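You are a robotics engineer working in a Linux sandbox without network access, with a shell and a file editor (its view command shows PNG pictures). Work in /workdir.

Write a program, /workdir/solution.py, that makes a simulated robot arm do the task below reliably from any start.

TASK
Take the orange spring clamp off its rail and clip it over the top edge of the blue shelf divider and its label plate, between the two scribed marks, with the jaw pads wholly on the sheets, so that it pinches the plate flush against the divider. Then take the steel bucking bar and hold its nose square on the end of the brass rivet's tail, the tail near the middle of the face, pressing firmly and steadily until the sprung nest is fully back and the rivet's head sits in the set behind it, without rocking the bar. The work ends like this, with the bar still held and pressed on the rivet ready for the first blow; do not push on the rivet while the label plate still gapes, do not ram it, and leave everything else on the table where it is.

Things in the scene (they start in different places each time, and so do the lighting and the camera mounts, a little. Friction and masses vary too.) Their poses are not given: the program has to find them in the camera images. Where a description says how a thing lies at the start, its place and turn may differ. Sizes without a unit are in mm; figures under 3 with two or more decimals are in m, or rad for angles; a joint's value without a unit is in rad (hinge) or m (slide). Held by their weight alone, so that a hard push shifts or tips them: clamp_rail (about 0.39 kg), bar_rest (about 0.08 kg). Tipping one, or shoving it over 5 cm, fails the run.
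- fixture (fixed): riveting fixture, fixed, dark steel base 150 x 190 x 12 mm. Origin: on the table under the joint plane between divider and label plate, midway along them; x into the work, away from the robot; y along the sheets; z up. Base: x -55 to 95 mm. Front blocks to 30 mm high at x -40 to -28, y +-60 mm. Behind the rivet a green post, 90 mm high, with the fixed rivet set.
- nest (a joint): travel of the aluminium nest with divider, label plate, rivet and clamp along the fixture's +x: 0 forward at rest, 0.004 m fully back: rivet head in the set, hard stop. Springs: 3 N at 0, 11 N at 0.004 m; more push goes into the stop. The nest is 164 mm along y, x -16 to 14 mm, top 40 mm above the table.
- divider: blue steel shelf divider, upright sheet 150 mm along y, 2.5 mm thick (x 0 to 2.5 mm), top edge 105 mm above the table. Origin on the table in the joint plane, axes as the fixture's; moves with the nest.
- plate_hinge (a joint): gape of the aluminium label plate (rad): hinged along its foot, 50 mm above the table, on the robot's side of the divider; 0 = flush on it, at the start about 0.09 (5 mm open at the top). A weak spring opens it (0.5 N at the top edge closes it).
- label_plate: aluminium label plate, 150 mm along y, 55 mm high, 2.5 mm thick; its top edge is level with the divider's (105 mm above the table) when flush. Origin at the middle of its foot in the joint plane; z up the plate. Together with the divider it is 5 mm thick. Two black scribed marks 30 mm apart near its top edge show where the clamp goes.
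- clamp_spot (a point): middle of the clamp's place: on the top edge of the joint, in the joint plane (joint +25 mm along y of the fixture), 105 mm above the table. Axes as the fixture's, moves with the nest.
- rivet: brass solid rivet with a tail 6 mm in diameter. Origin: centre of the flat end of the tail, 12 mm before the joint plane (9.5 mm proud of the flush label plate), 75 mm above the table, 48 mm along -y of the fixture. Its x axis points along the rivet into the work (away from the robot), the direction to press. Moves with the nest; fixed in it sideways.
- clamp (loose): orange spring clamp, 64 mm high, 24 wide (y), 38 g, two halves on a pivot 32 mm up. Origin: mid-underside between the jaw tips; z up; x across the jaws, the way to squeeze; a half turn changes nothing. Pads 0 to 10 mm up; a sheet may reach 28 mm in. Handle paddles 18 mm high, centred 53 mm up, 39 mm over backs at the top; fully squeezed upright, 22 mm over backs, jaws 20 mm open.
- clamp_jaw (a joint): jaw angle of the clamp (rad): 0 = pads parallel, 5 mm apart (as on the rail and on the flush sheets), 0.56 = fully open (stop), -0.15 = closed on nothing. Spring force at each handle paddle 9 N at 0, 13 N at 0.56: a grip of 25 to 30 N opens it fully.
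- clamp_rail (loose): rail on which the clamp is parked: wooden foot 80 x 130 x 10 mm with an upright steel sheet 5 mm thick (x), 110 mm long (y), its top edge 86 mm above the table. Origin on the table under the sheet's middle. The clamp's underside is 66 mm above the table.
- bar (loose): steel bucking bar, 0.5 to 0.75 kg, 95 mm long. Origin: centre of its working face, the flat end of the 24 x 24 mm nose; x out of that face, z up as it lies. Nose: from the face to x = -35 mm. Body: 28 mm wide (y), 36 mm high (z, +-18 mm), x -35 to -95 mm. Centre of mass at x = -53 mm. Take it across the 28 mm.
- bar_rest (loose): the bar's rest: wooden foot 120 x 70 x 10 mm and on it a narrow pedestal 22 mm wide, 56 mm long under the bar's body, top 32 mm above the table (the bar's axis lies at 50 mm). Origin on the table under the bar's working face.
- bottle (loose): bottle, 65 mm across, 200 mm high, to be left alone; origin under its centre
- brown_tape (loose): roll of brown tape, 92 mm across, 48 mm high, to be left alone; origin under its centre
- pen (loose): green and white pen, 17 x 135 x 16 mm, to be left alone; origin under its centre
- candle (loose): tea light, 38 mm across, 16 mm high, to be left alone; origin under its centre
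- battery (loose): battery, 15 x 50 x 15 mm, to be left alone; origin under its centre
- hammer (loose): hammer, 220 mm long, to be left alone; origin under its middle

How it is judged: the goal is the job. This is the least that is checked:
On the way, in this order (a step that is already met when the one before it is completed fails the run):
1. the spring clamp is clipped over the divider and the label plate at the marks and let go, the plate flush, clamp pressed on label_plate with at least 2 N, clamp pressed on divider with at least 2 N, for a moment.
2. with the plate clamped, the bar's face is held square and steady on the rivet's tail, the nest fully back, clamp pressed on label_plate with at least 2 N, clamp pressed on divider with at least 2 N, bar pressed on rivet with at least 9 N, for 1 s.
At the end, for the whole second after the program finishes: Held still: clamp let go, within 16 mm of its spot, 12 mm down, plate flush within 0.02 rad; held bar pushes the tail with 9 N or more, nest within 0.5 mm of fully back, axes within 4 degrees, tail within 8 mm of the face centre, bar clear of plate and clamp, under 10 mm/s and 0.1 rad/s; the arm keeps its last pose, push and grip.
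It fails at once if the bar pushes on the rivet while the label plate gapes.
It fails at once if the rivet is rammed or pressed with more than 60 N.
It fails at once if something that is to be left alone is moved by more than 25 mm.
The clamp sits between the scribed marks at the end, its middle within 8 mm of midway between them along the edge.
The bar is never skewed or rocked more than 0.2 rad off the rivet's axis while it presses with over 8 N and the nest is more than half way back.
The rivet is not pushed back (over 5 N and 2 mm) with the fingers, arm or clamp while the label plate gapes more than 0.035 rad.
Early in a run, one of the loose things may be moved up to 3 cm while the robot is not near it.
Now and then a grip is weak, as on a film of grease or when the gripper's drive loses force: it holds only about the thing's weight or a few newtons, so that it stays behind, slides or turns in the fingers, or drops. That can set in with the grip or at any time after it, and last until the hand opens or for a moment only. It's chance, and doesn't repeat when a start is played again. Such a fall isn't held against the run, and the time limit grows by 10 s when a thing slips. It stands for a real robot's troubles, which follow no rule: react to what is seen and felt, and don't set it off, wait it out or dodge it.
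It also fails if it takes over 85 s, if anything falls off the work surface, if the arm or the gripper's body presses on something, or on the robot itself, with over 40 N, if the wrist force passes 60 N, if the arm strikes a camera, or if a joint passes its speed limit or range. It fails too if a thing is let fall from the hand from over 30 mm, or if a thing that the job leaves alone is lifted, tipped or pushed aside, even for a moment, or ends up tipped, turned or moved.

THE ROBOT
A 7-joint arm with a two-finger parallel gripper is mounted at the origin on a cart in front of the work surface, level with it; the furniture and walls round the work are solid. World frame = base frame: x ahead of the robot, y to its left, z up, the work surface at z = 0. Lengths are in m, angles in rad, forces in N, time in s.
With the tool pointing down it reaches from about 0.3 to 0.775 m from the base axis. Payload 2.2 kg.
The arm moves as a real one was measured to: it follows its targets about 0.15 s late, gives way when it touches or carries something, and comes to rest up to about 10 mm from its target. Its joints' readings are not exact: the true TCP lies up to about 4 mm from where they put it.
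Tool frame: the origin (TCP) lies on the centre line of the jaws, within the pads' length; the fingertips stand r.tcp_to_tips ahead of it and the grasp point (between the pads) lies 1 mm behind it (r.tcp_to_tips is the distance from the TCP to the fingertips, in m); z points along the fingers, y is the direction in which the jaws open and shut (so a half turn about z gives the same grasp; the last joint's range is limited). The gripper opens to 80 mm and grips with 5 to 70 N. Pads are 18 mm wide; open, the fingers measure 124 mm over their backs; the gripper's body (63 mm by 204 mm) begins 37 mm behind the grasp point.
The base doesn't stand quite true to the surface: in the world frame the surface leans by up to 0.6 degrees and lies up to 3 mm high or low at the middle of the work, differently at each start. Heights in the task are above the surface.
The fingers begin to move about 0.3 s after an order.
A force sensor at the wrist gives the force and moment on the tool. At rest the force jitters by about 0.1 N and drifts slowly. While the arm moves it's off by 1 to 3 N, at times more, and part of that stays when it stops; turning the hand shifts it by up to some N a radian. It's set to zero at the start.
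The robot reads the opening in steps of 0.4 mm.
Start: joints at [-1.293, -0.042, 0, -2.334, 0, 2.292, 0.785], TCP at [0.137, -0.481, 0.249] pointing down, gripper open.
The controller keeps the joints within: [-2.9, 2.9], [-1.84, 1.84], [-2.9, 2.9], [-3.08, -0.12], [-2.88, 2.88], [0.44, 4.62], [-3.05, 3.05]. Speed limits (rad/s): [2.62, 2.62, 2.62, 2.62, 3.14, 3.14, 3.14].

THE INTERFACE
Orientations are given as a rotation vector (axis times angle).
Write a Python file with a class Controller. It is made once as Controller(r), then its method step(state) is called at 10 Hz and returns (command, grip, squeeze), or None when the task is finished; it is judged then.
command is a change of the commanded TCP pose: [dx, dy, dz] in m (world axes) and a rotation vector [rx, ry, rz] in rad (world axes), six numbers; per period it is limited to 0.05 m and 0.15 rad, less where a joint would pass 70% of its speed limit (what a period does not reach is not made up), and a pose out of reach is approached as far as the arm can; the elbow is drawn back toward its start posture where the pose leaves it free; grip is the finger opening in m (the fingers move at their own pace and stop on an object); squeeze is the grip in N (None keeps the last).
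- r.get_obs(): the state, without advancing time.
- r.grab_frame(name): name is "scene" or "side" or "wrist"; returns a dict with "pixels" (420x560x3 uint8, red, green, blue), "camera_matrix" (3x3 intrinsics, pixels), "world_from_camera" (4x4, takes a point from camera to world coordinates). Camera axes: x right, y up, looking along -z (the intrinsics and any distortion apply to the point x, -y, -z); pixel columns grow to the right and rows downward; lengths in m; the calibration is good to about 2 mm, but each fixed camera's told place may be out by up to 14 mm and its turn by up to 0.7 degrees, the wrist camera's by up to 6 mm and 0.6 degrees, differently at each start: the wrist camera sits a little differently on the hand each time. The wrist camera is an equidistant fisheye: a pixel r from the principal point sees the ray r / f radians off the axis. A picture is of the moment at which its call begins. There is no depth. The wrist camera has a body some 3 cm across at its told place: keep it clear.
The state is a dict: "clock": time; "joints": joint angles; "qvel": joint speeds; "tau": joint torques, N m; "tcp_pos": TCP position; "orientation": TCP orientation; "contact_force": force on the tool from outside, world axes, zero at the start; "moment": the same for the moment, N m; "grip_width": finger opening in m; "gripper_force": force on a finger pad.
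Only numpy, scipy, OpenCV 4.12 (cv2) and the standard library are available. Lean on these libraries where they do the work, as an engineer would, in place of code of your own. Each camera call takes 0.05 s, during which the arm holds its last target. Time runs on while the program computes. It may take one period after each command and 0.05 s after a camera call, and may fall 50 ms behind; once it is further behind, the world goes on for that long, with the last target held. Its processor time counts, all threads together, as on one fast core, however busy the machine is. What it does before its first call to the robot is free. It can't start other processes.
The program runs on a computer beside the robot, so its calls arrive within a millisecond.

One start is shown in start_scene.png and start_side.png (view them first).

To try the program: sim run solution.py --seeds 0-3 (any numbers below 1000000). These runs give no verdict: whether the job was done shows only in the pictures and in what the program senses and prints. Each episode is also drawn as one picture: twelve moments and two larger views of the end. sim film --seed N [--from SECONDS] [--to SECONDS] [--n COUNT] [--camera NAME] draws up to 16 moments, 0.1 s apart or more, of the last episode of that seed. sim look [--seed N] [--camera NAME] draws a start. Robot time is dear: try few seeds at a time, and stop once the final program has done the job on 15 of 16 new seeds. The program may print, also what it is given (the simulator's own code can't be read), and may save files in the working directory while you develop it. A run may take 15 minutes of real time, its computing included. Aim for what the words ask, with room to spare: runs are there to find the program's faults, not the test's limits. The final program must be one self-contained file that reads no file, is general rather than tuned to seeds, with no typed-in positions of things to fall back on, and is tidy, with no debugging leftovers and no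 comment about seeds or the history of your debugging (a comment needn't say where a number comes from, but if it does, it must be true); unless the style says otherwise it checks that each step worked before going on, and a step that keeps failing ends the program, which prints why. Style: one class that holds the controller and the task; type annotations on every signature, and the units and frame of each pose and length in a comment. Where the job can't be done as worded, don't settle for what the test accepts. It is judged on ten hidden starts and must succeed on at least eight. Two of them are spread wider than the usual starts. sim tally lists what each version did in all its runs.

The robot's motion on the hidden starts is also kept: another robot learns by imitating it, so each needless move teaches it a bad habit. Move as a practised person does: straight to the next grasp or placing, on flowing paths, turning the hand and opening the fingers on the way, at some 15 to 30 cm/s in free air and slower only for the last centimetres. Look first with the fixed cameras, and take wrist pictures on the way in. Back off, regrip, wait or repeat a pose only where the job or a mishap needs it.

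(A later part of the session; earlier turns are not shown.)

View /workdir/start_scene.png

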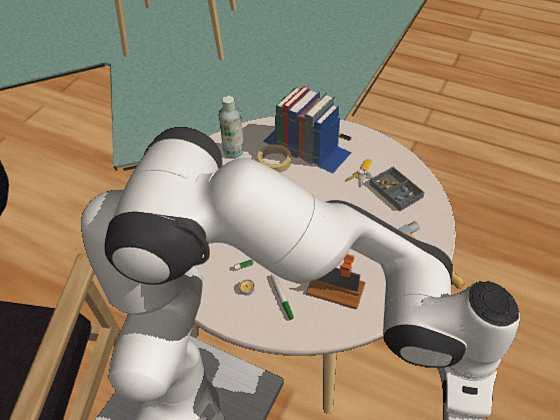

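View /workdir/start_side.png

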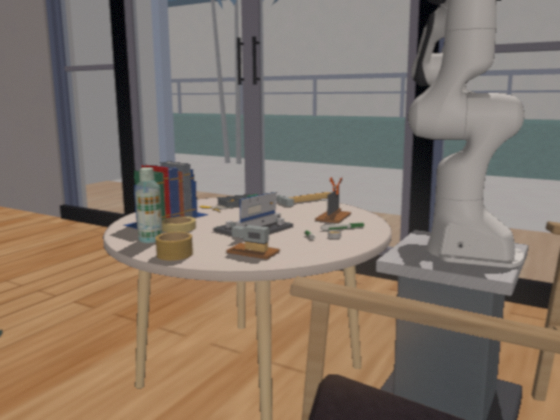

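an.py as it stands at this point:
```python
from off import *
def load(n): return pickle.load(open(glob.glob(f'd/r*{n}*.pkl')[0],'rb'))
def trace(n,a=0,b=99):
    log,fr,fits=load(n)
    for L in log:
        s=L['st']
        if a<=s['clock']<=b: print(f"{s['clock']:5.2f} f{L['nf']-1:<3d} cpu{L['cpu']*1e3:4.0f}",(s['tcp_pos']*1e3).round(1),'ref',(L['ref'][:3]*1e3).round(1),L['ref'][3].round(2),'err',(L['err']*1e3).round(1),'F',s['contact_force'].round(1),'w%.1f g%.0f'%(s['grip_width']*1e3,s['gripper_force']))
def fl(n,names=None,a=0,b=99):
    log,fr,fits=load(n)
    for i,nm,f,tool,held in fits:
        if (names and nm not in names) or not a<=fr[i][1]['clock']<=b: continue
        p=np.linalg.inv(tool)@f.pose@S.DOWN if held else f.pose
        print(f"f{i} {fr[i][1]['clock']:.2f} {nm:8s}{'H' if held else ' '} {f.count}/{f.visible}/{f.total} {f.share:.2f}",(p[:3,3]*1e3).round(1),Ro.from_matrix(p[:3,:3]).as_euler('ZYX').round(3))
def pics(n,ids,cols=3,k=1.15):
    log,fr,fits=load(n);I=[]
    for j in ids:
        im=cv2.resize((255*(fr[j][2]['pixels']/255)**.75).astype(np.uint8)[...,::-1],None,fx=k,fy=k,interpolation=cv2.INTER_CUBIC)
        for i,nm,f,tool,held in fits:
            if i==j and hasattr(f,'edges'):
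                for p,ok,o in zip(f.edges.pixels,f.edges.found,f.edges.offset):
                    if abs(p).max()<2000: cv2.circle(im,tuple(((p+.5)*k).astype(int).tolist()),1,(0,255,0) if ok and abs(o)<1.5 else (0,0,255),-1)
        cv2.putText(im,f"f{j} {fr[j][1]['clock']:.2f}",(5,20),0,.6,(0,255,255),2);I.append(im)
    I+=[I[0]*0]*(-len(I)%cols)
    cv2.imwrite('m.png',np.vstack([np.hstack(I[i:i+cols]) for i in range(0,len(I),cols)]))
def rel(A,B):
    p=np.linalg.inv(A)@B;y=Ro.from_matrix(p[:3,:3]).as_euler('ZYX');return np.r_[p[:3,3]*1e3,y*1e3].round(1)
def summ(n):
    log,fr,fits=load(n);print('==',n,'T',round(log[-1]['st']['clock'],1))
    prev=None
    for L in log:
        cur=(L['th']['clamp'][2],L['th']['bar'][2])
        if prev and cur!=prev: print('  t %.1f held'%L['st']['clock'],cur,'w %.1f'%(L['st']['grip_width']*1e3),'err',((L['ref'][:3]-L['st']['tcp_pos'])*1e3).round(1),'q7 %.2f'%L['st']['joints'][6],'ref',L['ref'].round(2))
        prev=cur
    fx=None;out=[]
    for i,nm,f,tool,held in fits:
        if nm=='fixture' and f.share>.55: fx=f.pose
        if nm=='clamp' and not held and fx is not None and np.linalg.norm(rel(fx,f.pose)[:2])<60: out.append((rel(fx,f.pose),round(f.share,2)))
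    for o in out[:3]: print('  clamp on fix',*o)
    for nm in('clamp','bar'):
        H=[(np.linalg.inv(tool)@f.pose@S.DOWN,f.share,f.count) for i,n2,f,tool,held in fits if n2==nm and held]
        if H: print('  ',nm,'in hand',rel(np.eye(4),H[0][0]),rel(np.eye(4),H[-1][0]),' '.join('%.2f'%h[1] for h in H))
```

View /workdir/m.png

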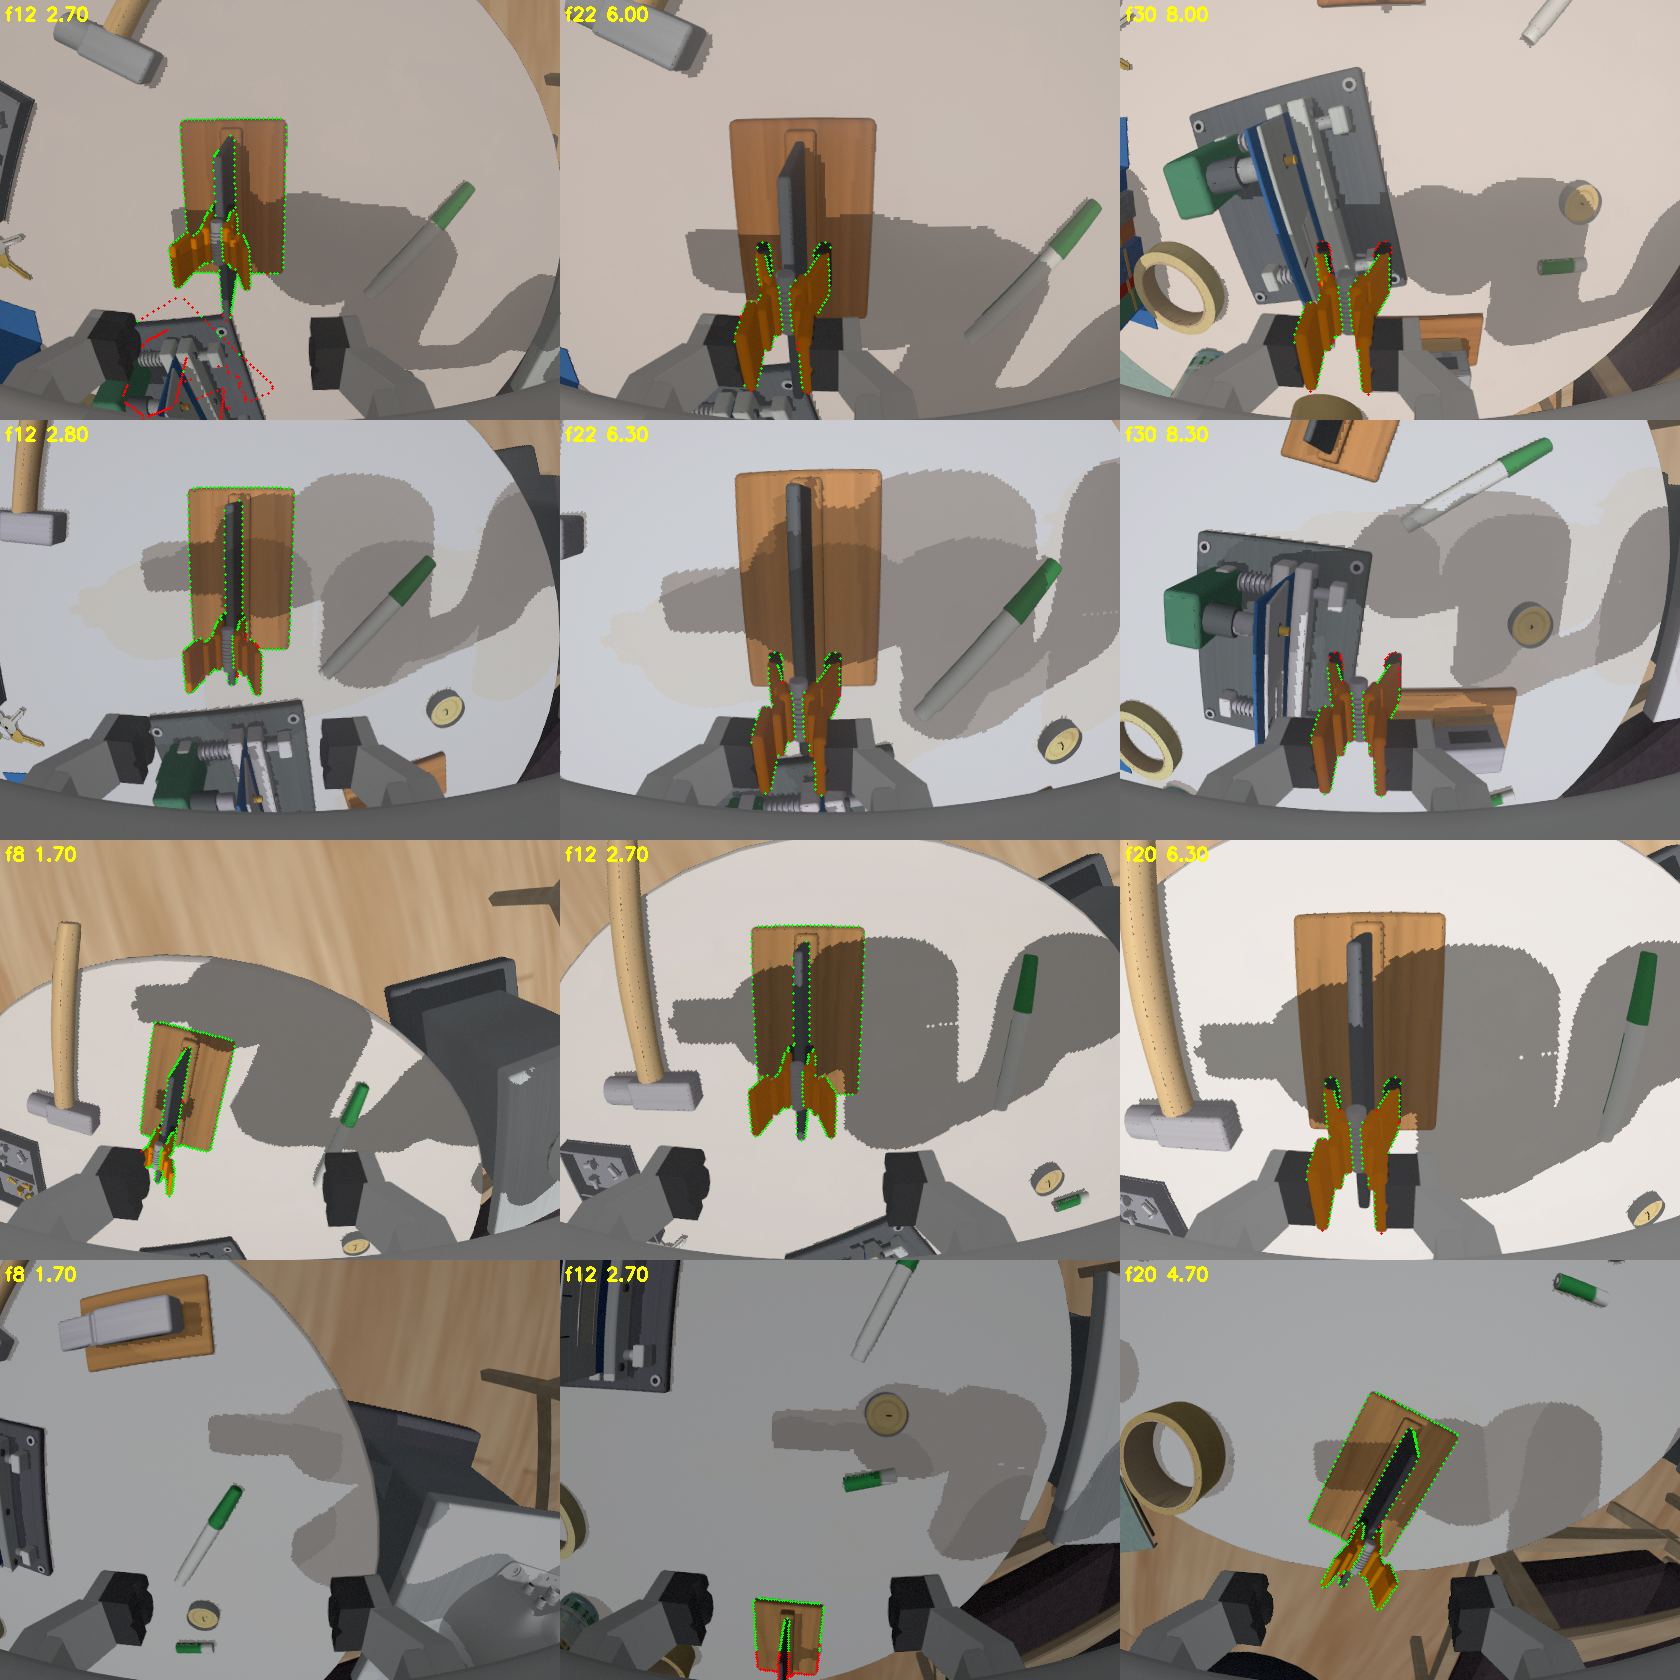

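```bash
cd /workdir; sed -i "s/d\/r\*{n}\*.pkl/d\/r*_{n}.pkl/" an.py; python3 -c "
from an import *
log,fr,fits=load(1795)
r=R();c=S.Controller(r);I=[]
ids=[i for i,f in enumerate(fr) if f[0]=='wrist']
fx=[x for x in fits if x[1]=='fixture' and x[2].share>.6]
for j in (fx[-8][0],fx[-1][0],ids[-1], [x[0] for x in fits if x[1]=='clamp' and not x[4]][-8]):
    pads=[L['pads'] for L in log][-1];c.pads.pose=pads;c.pads.cov=np.eye(6)*1e-10;r.o,r.f=fr[j][1:];v=c._view('wrist');F=[x for x in fx if x[0]<=j][-1][2].pose
    z=cv2.resize(fr[j][2]['pixels'],None,fx=3,fy=3,interpolation=cv2.INTER_CUBIC)[...,::-1].copy()
    for x,col in((-2.5,(0,0,255)),(0,(0,255,0)),(2.5,(0,255,255))):
        for p in c._project(v,c._apply(np.linalg.inv(v.pose)@F,np.array([(x+(4 if j==ids[-1] else 0),y,104.5) for y in range(-75,76,5)])/1e3)): cv2.circle(z,tuple(((p+.5)*3).astype(int).tolist()),2,col,-1)
    I.append(z[:700,300:1300])
cv2.imwrite('m.png',np.vstack([np.hstack(I[:2]),np.hstack(I[2:])]))
trace(1795,23.5,40)
"
```

View /workdir/m.png

```text
23.60 f73  cpu   0 [523.8  11.7  71.3] ref [545.4  12.5  71.8] 0.04 err [  0.   -0.3   0.5   2.3 -16.7  -1.5] F [-13.1  -0.2  -4. ] w27.6 g70
23.70 f73  cpu   0 [523.9  11.8  71.3] ref [547.5  12.6  71.9] 0.04 err [  0.   -0.2   0.5   3.4 -18.8  -1.1] F [-15.4  -0.1  -3.6] w27.6 g70
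23.80 f73  cpu   1 [524.   11.8  71.4] ref [548.9  12.6  71.9] 0.04 err [  0.   -0.3   0.3   3.7 -19.3  -0.9] F [-17.3   0.1  -3.1] w27.6 g70
23.90 f74  cpu  13 [524.1  11.8  71.4] ref [549.8  12.7  71.9] 0.04 err [  0.   -0.2   0.4   3.5 -18.6  -0.5] F [-18.4  -0.1  -2.7] w27.6 g70
24.05 f74  cpu   0 [524.1  11.8  71.4] ref [550.4  12.7  71.9] 0.04 err [ -0.   -0.    0.2   3.2 -18.2  -0.4] F [-19.2  -0.1  -2.7] w27.6 g70
24.15 f74  cpu   0 [524.1  11.8  71.4] ref [550.7  12.7  71.9] 0.04 err [ -0.   -0.    0.3   2.1 -17.9  -0.4] F [-19.7  -0.1  -2.9] w27.6 g70
24.25 f74  cpu   0 [524.1  11.8  71.4] ref [551.1  12.7  71.9] 0.04 err [  0.   -0.1   0.3   1.9 -18.6  -0.4] F [-19.8  -0.1  -2.8] w27.6 g70
24.35 f75  cpu   9 [524.1  11.7  71.4] ref [551.6  12.7  71.9] 0.04 err [  0.   -0.2   0.3   1.  -18.3  -0.5] F [-19.5   0.   -2.7] w27.6 g70
24.50 f75  cpu   1 [524.1  11.7  71.4] ref [551.9  12.8  71.9] 0.04 err [ -0.    0.    0.2   1.  -18.3  -0.4] F [-19.8   0.1  -2.6] w27.6 g70
24.60 f75  cpu   1 [524.1  11.7  71.4] ref [552.3  12.8  71.9] 0.04 err [ -0.   -0.    0.4   0.3 -18.9  -0.4] F [-19.7  -0.1  -2.5] w27.6 g70
24.70 f75  cpu   0 [524.1  11.7  71.4] ref [552.6  12.8  71.9] 0.04 err [ -0.   -0.1   0.4   0.1 -18.1  -0.4] F [-19.9  -0.1  -2.5] w27.6 g70
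24.80 f76  cpu  11 [524.2  11.7  71.4] ref [552.3  12.8  71.9] 0.04 err [ -0.   -0.    0.4   0.  -18.4  -0.3] F [-21.4  -0.1  -2.7] w27.6 g70
24.95 f76  cpu   0 [524.3  11.6  71.5] ref [551.6  12.7  71.9] 0.04 err [ -0.    0.1   0.1   0.6 -15.2  -0.2] F [-22.7   0.   -2.5] w27.6 g70
25.05 f76  cpu   0 [524.4  11.6  71.1] ref [550.   12.7  71.9] 0.04 err [-0.   0.   0.8 -0.3 -1.5  0.8] F [-24.6   0.7  -2. ] w27.6 g70
25.15 f76  cpu   0 [524.6  11.6  70.4] ref [547.5  12.6  71.9] 0.04 err [-0.   0.1  1.6 -2.4 16.2  2.6] F [-27.    0.2  -1.3] w27.6 g70
25.25 f77  cpu   8 [524.7  11.5  69.7] ref [545.1  12.5  71.8] 0.04 err [-0.   0.3  2.3 -2.9 24.8  3.3] F [-26.7  -0.   -2.8] w27.6 g70
25.40 f77  cpu   0 [524.7  11.4  69.2] ref [543.2  12.4  71.8] 0.04 err [-0.   0.2  2.4 -3.6 23.8  3. ] F [-25.3   0.   -4.1] w27.6 g70
25.50 f77  cpu   0 [524.7  11.4  69.1] ref [541.5  12.3  71.8] 0.04 err [-0.   0.2  2.6 -3.6 21.9  2.5] F [-24.9  -0.2  -4.1] w27.6 g70
25.60 f77  cpu   2 [524.6  11.4  69.1] ref [540.   12.3  71.8] 0.04 err [-0.   0.3  2.6 -3.2 21.7  2.1] F [-24.4  -0.1  -3.9] w27.6 g70
25.70 f78  cpu  11 [524.6  11.4  69.1] ref [538.7  12.2  71.8] 0.04 err [-0.   0.1  2.6 -4.  21.7  2. ] F [-23.9  -0.2  -3.8] w27.6 g70
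25.85 f78  cpu   0 [524.6  11.4  69.1] ref [537.8  12.2  71.8] 0.04 err [-0.   0.2  2.6 -4.  21.5  1.6] F [-23.1  -0.3  -4.3] w27.6 g70
25.95 f78  cpu   0 [524.6  11.4  69.2] ref [537.1  12.1  71.8] 0.04 err [-0.   0.2  2.4 -3.7 22.   1.4] F [-22.4  -0.   -5.2] w27.6 g70
26.05 f78  cpu   0 [524.5  11.4  69.3] ref [536.5  12.1  71.8] 0.04 err [-0.   0.2  2.5 -4.  21.4  1.3] F [-22.   -0.3  -5.7] w27.6 g70
26.15 f79  cpu  13 [524.5  11.4  69.4] ref [536.7  12.1  71.8] 0.04 err [-0.   0.2  2.2 -3.4 20.8  0.9] F [-20.1   0.1  -6.5] w27.6 g70
26.30 f79  cpu   1 [524.4  11.4  69.6] ref [538.   12.2  71.8] 0.04 err [-0.   0.2  2.2 -3.  19.3  0.7] F [-17.4  -0.   -8.5] w27.6 g70
26.40 f79  cpu   0 [524.2  11.4  69.8] ref [540.   12.2  71.8] 0.04 err [-0.   0.1  1.7 -3.5  4.1 -0.2] F [-15.6  -0.4  -8. ] w27.6 g70
26.50 f79  cpu   0 [524.   11.4  70.6] ref [542.7  12.4  71.8] 0.04 err [ -0.    0.1   0.5  -3.1 -20.   -1.7] F [-13.9  -0.   -8.3] w27.6 g70
26.60 f80  cpu  13 [523.9  11.5  71.6] ref [545.7  12.5  71.8] 0.04 err [  0.   -0.1  -0.4  -2.8 -28.6  -2.5] F [-13.1  -0.6  -8.8] w27.6 g70
26.75 f80  cpu   1 [524.   11.5  72.3] ref [548.3  12.6  71.9] 0.04 err [  0.    0.1  -0.7  -0.3 -24.9  -2.2] F [-14.1  -0.3  -9.6] w27.6 g70
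26.85 f80  cpu   1 [524.1  11.6  72.3] ref [550.4  12.7  71.9] 0.04 err [  0.   -0.2  -0.7   2.3 -23.7  -2.3] F [-15.4  -0.3 -10.1] w27.6 g70
26.95 f80  cpu   3 [524.1  11.7  72.4] ref [552.   12.8  71.9] 0.04 err [  0.   -0.2  -0.8   4.1 -23.3  -2. ] F [-16.5  -0.5 -10.2] w27.6 g70
27.05 f81  cpu   9 [524.2  11.8  72.4] ref [553.3  12.8  71.9] 0.04 err [  0.   -0.2  -0.7   4.3 -23.6  -1.4] F [-17.3  -0.3 -10. ] w27.6 g70
27.20 f81  cpu   1 [524.2  11.8  72.4] ref [554.2  12.9  71.9] 0.04 err [  0.   -0.3  -1.    3.7 -22.9  -1.1] F [-18.3  -0.4 -10.4] w27.6 g70
27.30 f81  cpu   1 [524.2  11.8  72.4] ref [554.9  12.9  71.9] 0.04 err [  0.   -0.2  -0.8   3.8 -23.3  -0.8] F [-18.8  -0.4 -10.1] w27.6 g70
27.40 f81  cpu   0 [524.2  11.8  72.4] ref [555.8  12.9  71.9] 0.04 err [  0.   -0.4  -0.6   3.2 -23.7  -0.6] F [-18.5  -0.3  -9.9] w27.6 g70
27.50 f82  cpu  12 [524.2  11.8  72.4] ref [556.5  12.9  71.9] 0.04 err [  0.   -0.2  -0.8   2.8 -23.4  -0.4] F [-18.8  -0.2 -10.1] w27.6 g70
27.65 f82  cpu   0 [524.4  11.8  72.3] ref [556.2  12.9  71.9] 0.04 err [  0.   -0.2  -0.6   2.3 -22.4  -0.1] F [-21.3  -0.8  -8.8] w27.6 g70
27.75 f82  cpu   0 [524.4  11.7  72.2] ref [555.   12.9  71.9] 0.04 err [  0.   -0.1  -0.5   2.  -20.1   0.3] F [-23.6  -0.6  -7.9] w27.6 g70
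27.85 f82  cpu   1 [524.6  11.7  71.9] ref [552.9  12.8  71.9] 0.04 err [ 0.  -0.   0.   1.1 -4.1  1.2] F [-25.9  -0.4  -7.1] w27.6 g70
27.95 f83  cpu  19 [524.8  11.6  71. ] ref [549.9  12.7  71.9] 0.04 err [-0.   0.1  1.1 -0.3 18.1  2.7] F [-28.7  -0.1  -6.3] w27.6 g70
28.10 f83  cpu   0 [524.9  11.5  69.8] ref [546.9  12.5  71.8] 0.04 err [-0.   0.2  2.  -0.7 25.5  3.4] F [-28.9  -0.5  -5.6] w27.6 g70
28.20 f83  cpu   2 [524.9  11.5  69.6] ref [544.1  12.4  71.8] 0.04 err [-0.   0.2  2.  -0.9 23.6  3. ] F [-27.7  -0.3  -5.4] w27.6 g70
28.30 f83  cpu   2 [524.8  11.5  69.6] ref [541.8  12.3  71.8] 0.04 err [-0.   0.1  1.9 -1.1 22.2  2.3] F [-26.2  -0.1  -6. ] w27.6 g70
28.40 f84  cpu  18 [524.7  11.5  69.7] ref [540.6  12.3  71.8] 0.04 err [-0.   0.1  1.8 -0.4 22.7  1.8] F [-23.6  -0.3  -7.3] w27.6 g70
28.55 f84  cpu   0 [524.6  11.5  69.8] ref [540.   12.2  71.8] 0.04 err [-0.   0.1  1.8 -1.1 22.3  1.4] F [-22.4   0.   -8.1] w27.6 g70
28.65 f84  cpu   0 [524.6  11.5  69.8] ref [539.4  12.2  71.8] 0.04 err [-0.   0.1  1.8 -0.6 22.3  1.1] F [-22.   -0.3  -8.8] w27.6 g70
28.75 f84  cpu   0 [524.6  11.6  69.9] ref [539.   12.2  71.8] 0.04 err [-0.   0.2  1.8 -0.3 22.1  1. ] F [-21.6  -0.2  -8.8] w27.6 g70
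28.85 f85  cpu   9 [524.6  11.5  69.9] ref [538.5  12.2  71.8] 0.04 err [-0.   0.   1.7 -0.2 22.3  0.7] F [-21.9  -0.4  -8.9] w27.6 g70
29.00 f85  cpu   0 [524.6  11.6  70. ] ref [538.5  12.2  71.8] 0.04 err [-0.   0.1  1.7 -0.6 21.6  0.6] F [-20.6  -0.1 -10.1] w27.6 g70
29.10 f85  cpu   1 [524.5  11.6  70.1] ref [539.4  12.2  71.8] 0.04 err [-0.  -0.   1.4 -0.7 20.5  0.7] F [-18.4  -0.2 -11.1] w27.6 g70
29.20 f85  cpu   0 [524.4  11.6  70.4] ref [540.6  12.3  71.8] 0.04 err [-0.  -0.1  1.2 -1.2 11.6  0.4] F [-17.4  -0.4 -11.5] w27.6 g70
29.30 f86  cpu  11 [524.2  11.6  71. ] ref [542.7  12.4  71.8] 0.04 err [ -0.   -0.    0.5  -0.3 -13.6  -0.9] F [-15.3  -0.4  -9.2] w27.6 g70
29.45 f86  cpu   2 [524.   11.6  72.5] ref [545.3  12.5  71.8] 0.04 err [  0.   -0.2  -1.1  -0.6 -25.7  -1.5] F [-14.3  -0.1  -9.6] w27.6 g70
29.55 f86  cpu   0 [524.1  11.6  72.9] ref [547.4  12.6  71.9] 0.04 err [  0.   -0.   -1.2   0.  -24.4  -1.4] F [-15.3  -0.4  -9.8] w27.6 g70
29.65 f86  cpu   2 [524.1  11.6  73. ] ref [549.3  12.6  71.9] 0.04 err [  0.   -0.   -1.3  -0.1 -22.   -1.3] F [-15.8  -0.6 -10.2] w27.6 g70
29.75 f87  cpu  15 [524.1  11.6  73. ] ref [551.   12.7  71.9] 0.04 err [  0.   -0.2  -1.4  -0.6 -21.5  -1.4] F [-16.4  -0.4  -9.9] w27.6 g70
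29.90 f87  cpu   0 [524.2  11.6  73. ] ref [552.2  12.8  71.9] 0.04 err [  0.   -0.1  -1.4  -0.3 -21.3  -1.2] F [-17.4  -0.4 -10.3] w27.6 g70
30.00 f87  cpu   0 [524.2  11.6  73.1] ref [553.3  12.8  71.9] 0.04 err [  0.   -0.1  -1.5  -0.2 -21.1  -1.4] F [-17.8  -0.7 -10. ] w27.6 g70
30.10 f87  cpu   0 [524.2  11.6  73.1] ref [554.3  12.9  71.9] 0.04 err [  0.   -0.1  -1.5  -0.2 -20.9  -1.5] F [-18.2  -0.4 -10.3] w27.6 g70
30.20 f88  cpu  12 [524.3  11.6  73.1] ref [555.1  12.9  71.9] 0.04 err [  0.    0.   -1.4  -0.2 -21.5  -1.3] F [-18.4  -0.5 -10.3] w27.6 g70
30.35 f88  cpu   1 [524.3  11.6  73.1] ref [556.   12.9  71.9] 0.04 err [  0.   -0.   -1.4  -0.8 -21.5  -1.2] F [-18.5  -0.5 -10.1] w27.6 g70
30.45 f88  cpu   0 [524.3  11.6  73.1] ref [556.4  12.9  71.9] 0.04 err [  0.    0.   -1.5  -0.2 -20.5  -1.2] F [-19.5  -0.7 -10.3] w27.6 g70
30.55 f88  cpu   2 [524.4  11.6  73. ] ref [556.1  12.9  71.9] 0.04 err [  0.    0.   -1.3  -0.4 -19.9  -1.2] F [-21.3  -0.9  -9.5] w27.6 g70
30.65 f89  cpu  14 [524.5  11.6  72.9] ref [555.1  12.9  71.9] 0.04 err [  0.    0.   -1.2  -0.4 -15.3  -1. ] F [-23.2  -0.5  -8.1] w27.6 g70
30.80 f89  cpu   0 [524.6  11.5  72.1] ref [553.   12.8  71.9] 0.04 err [-0.   0.2 -0.3 -0.9  1.6  0.2] F [-25.9   0.3  -6.9] w27.6 g70
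30.90 f89  cpu   0 [524.8  11.5  71.6] ref [550.   12.7  71.9] 0.04 err [-0.   0.1  0.4 -2.7 15.3  1.2] F [-28.5   0.1  -6.4] w27.6 g70
31.00 f89  cpu   2 [524.9  11.4  70.9] ref [547.   12.5  71.8] 0.04 err [-0.   0.2  1.  -3.1 23.   1.8] F [-28.3   0.2  -6.2] w27.6 g70
31.10 f90  cpu  19 [524.8  11.4  70.5] ref [544.4  12.4  71.8] 0.04 err [-0.   0.3  1.2 -3.2 23.8  2. ] F [-27.3  -0.2  -6. ] w27.6 g70
31.25 f90  cpu   0 [524.7  11.4  70.4] ref [544.4  12.4  71.8] 0.04 err [-0.   0.3  1.2 -3.2 23.8  2. ] F [-26.1   0.   -5.8] w27.6 g70
```

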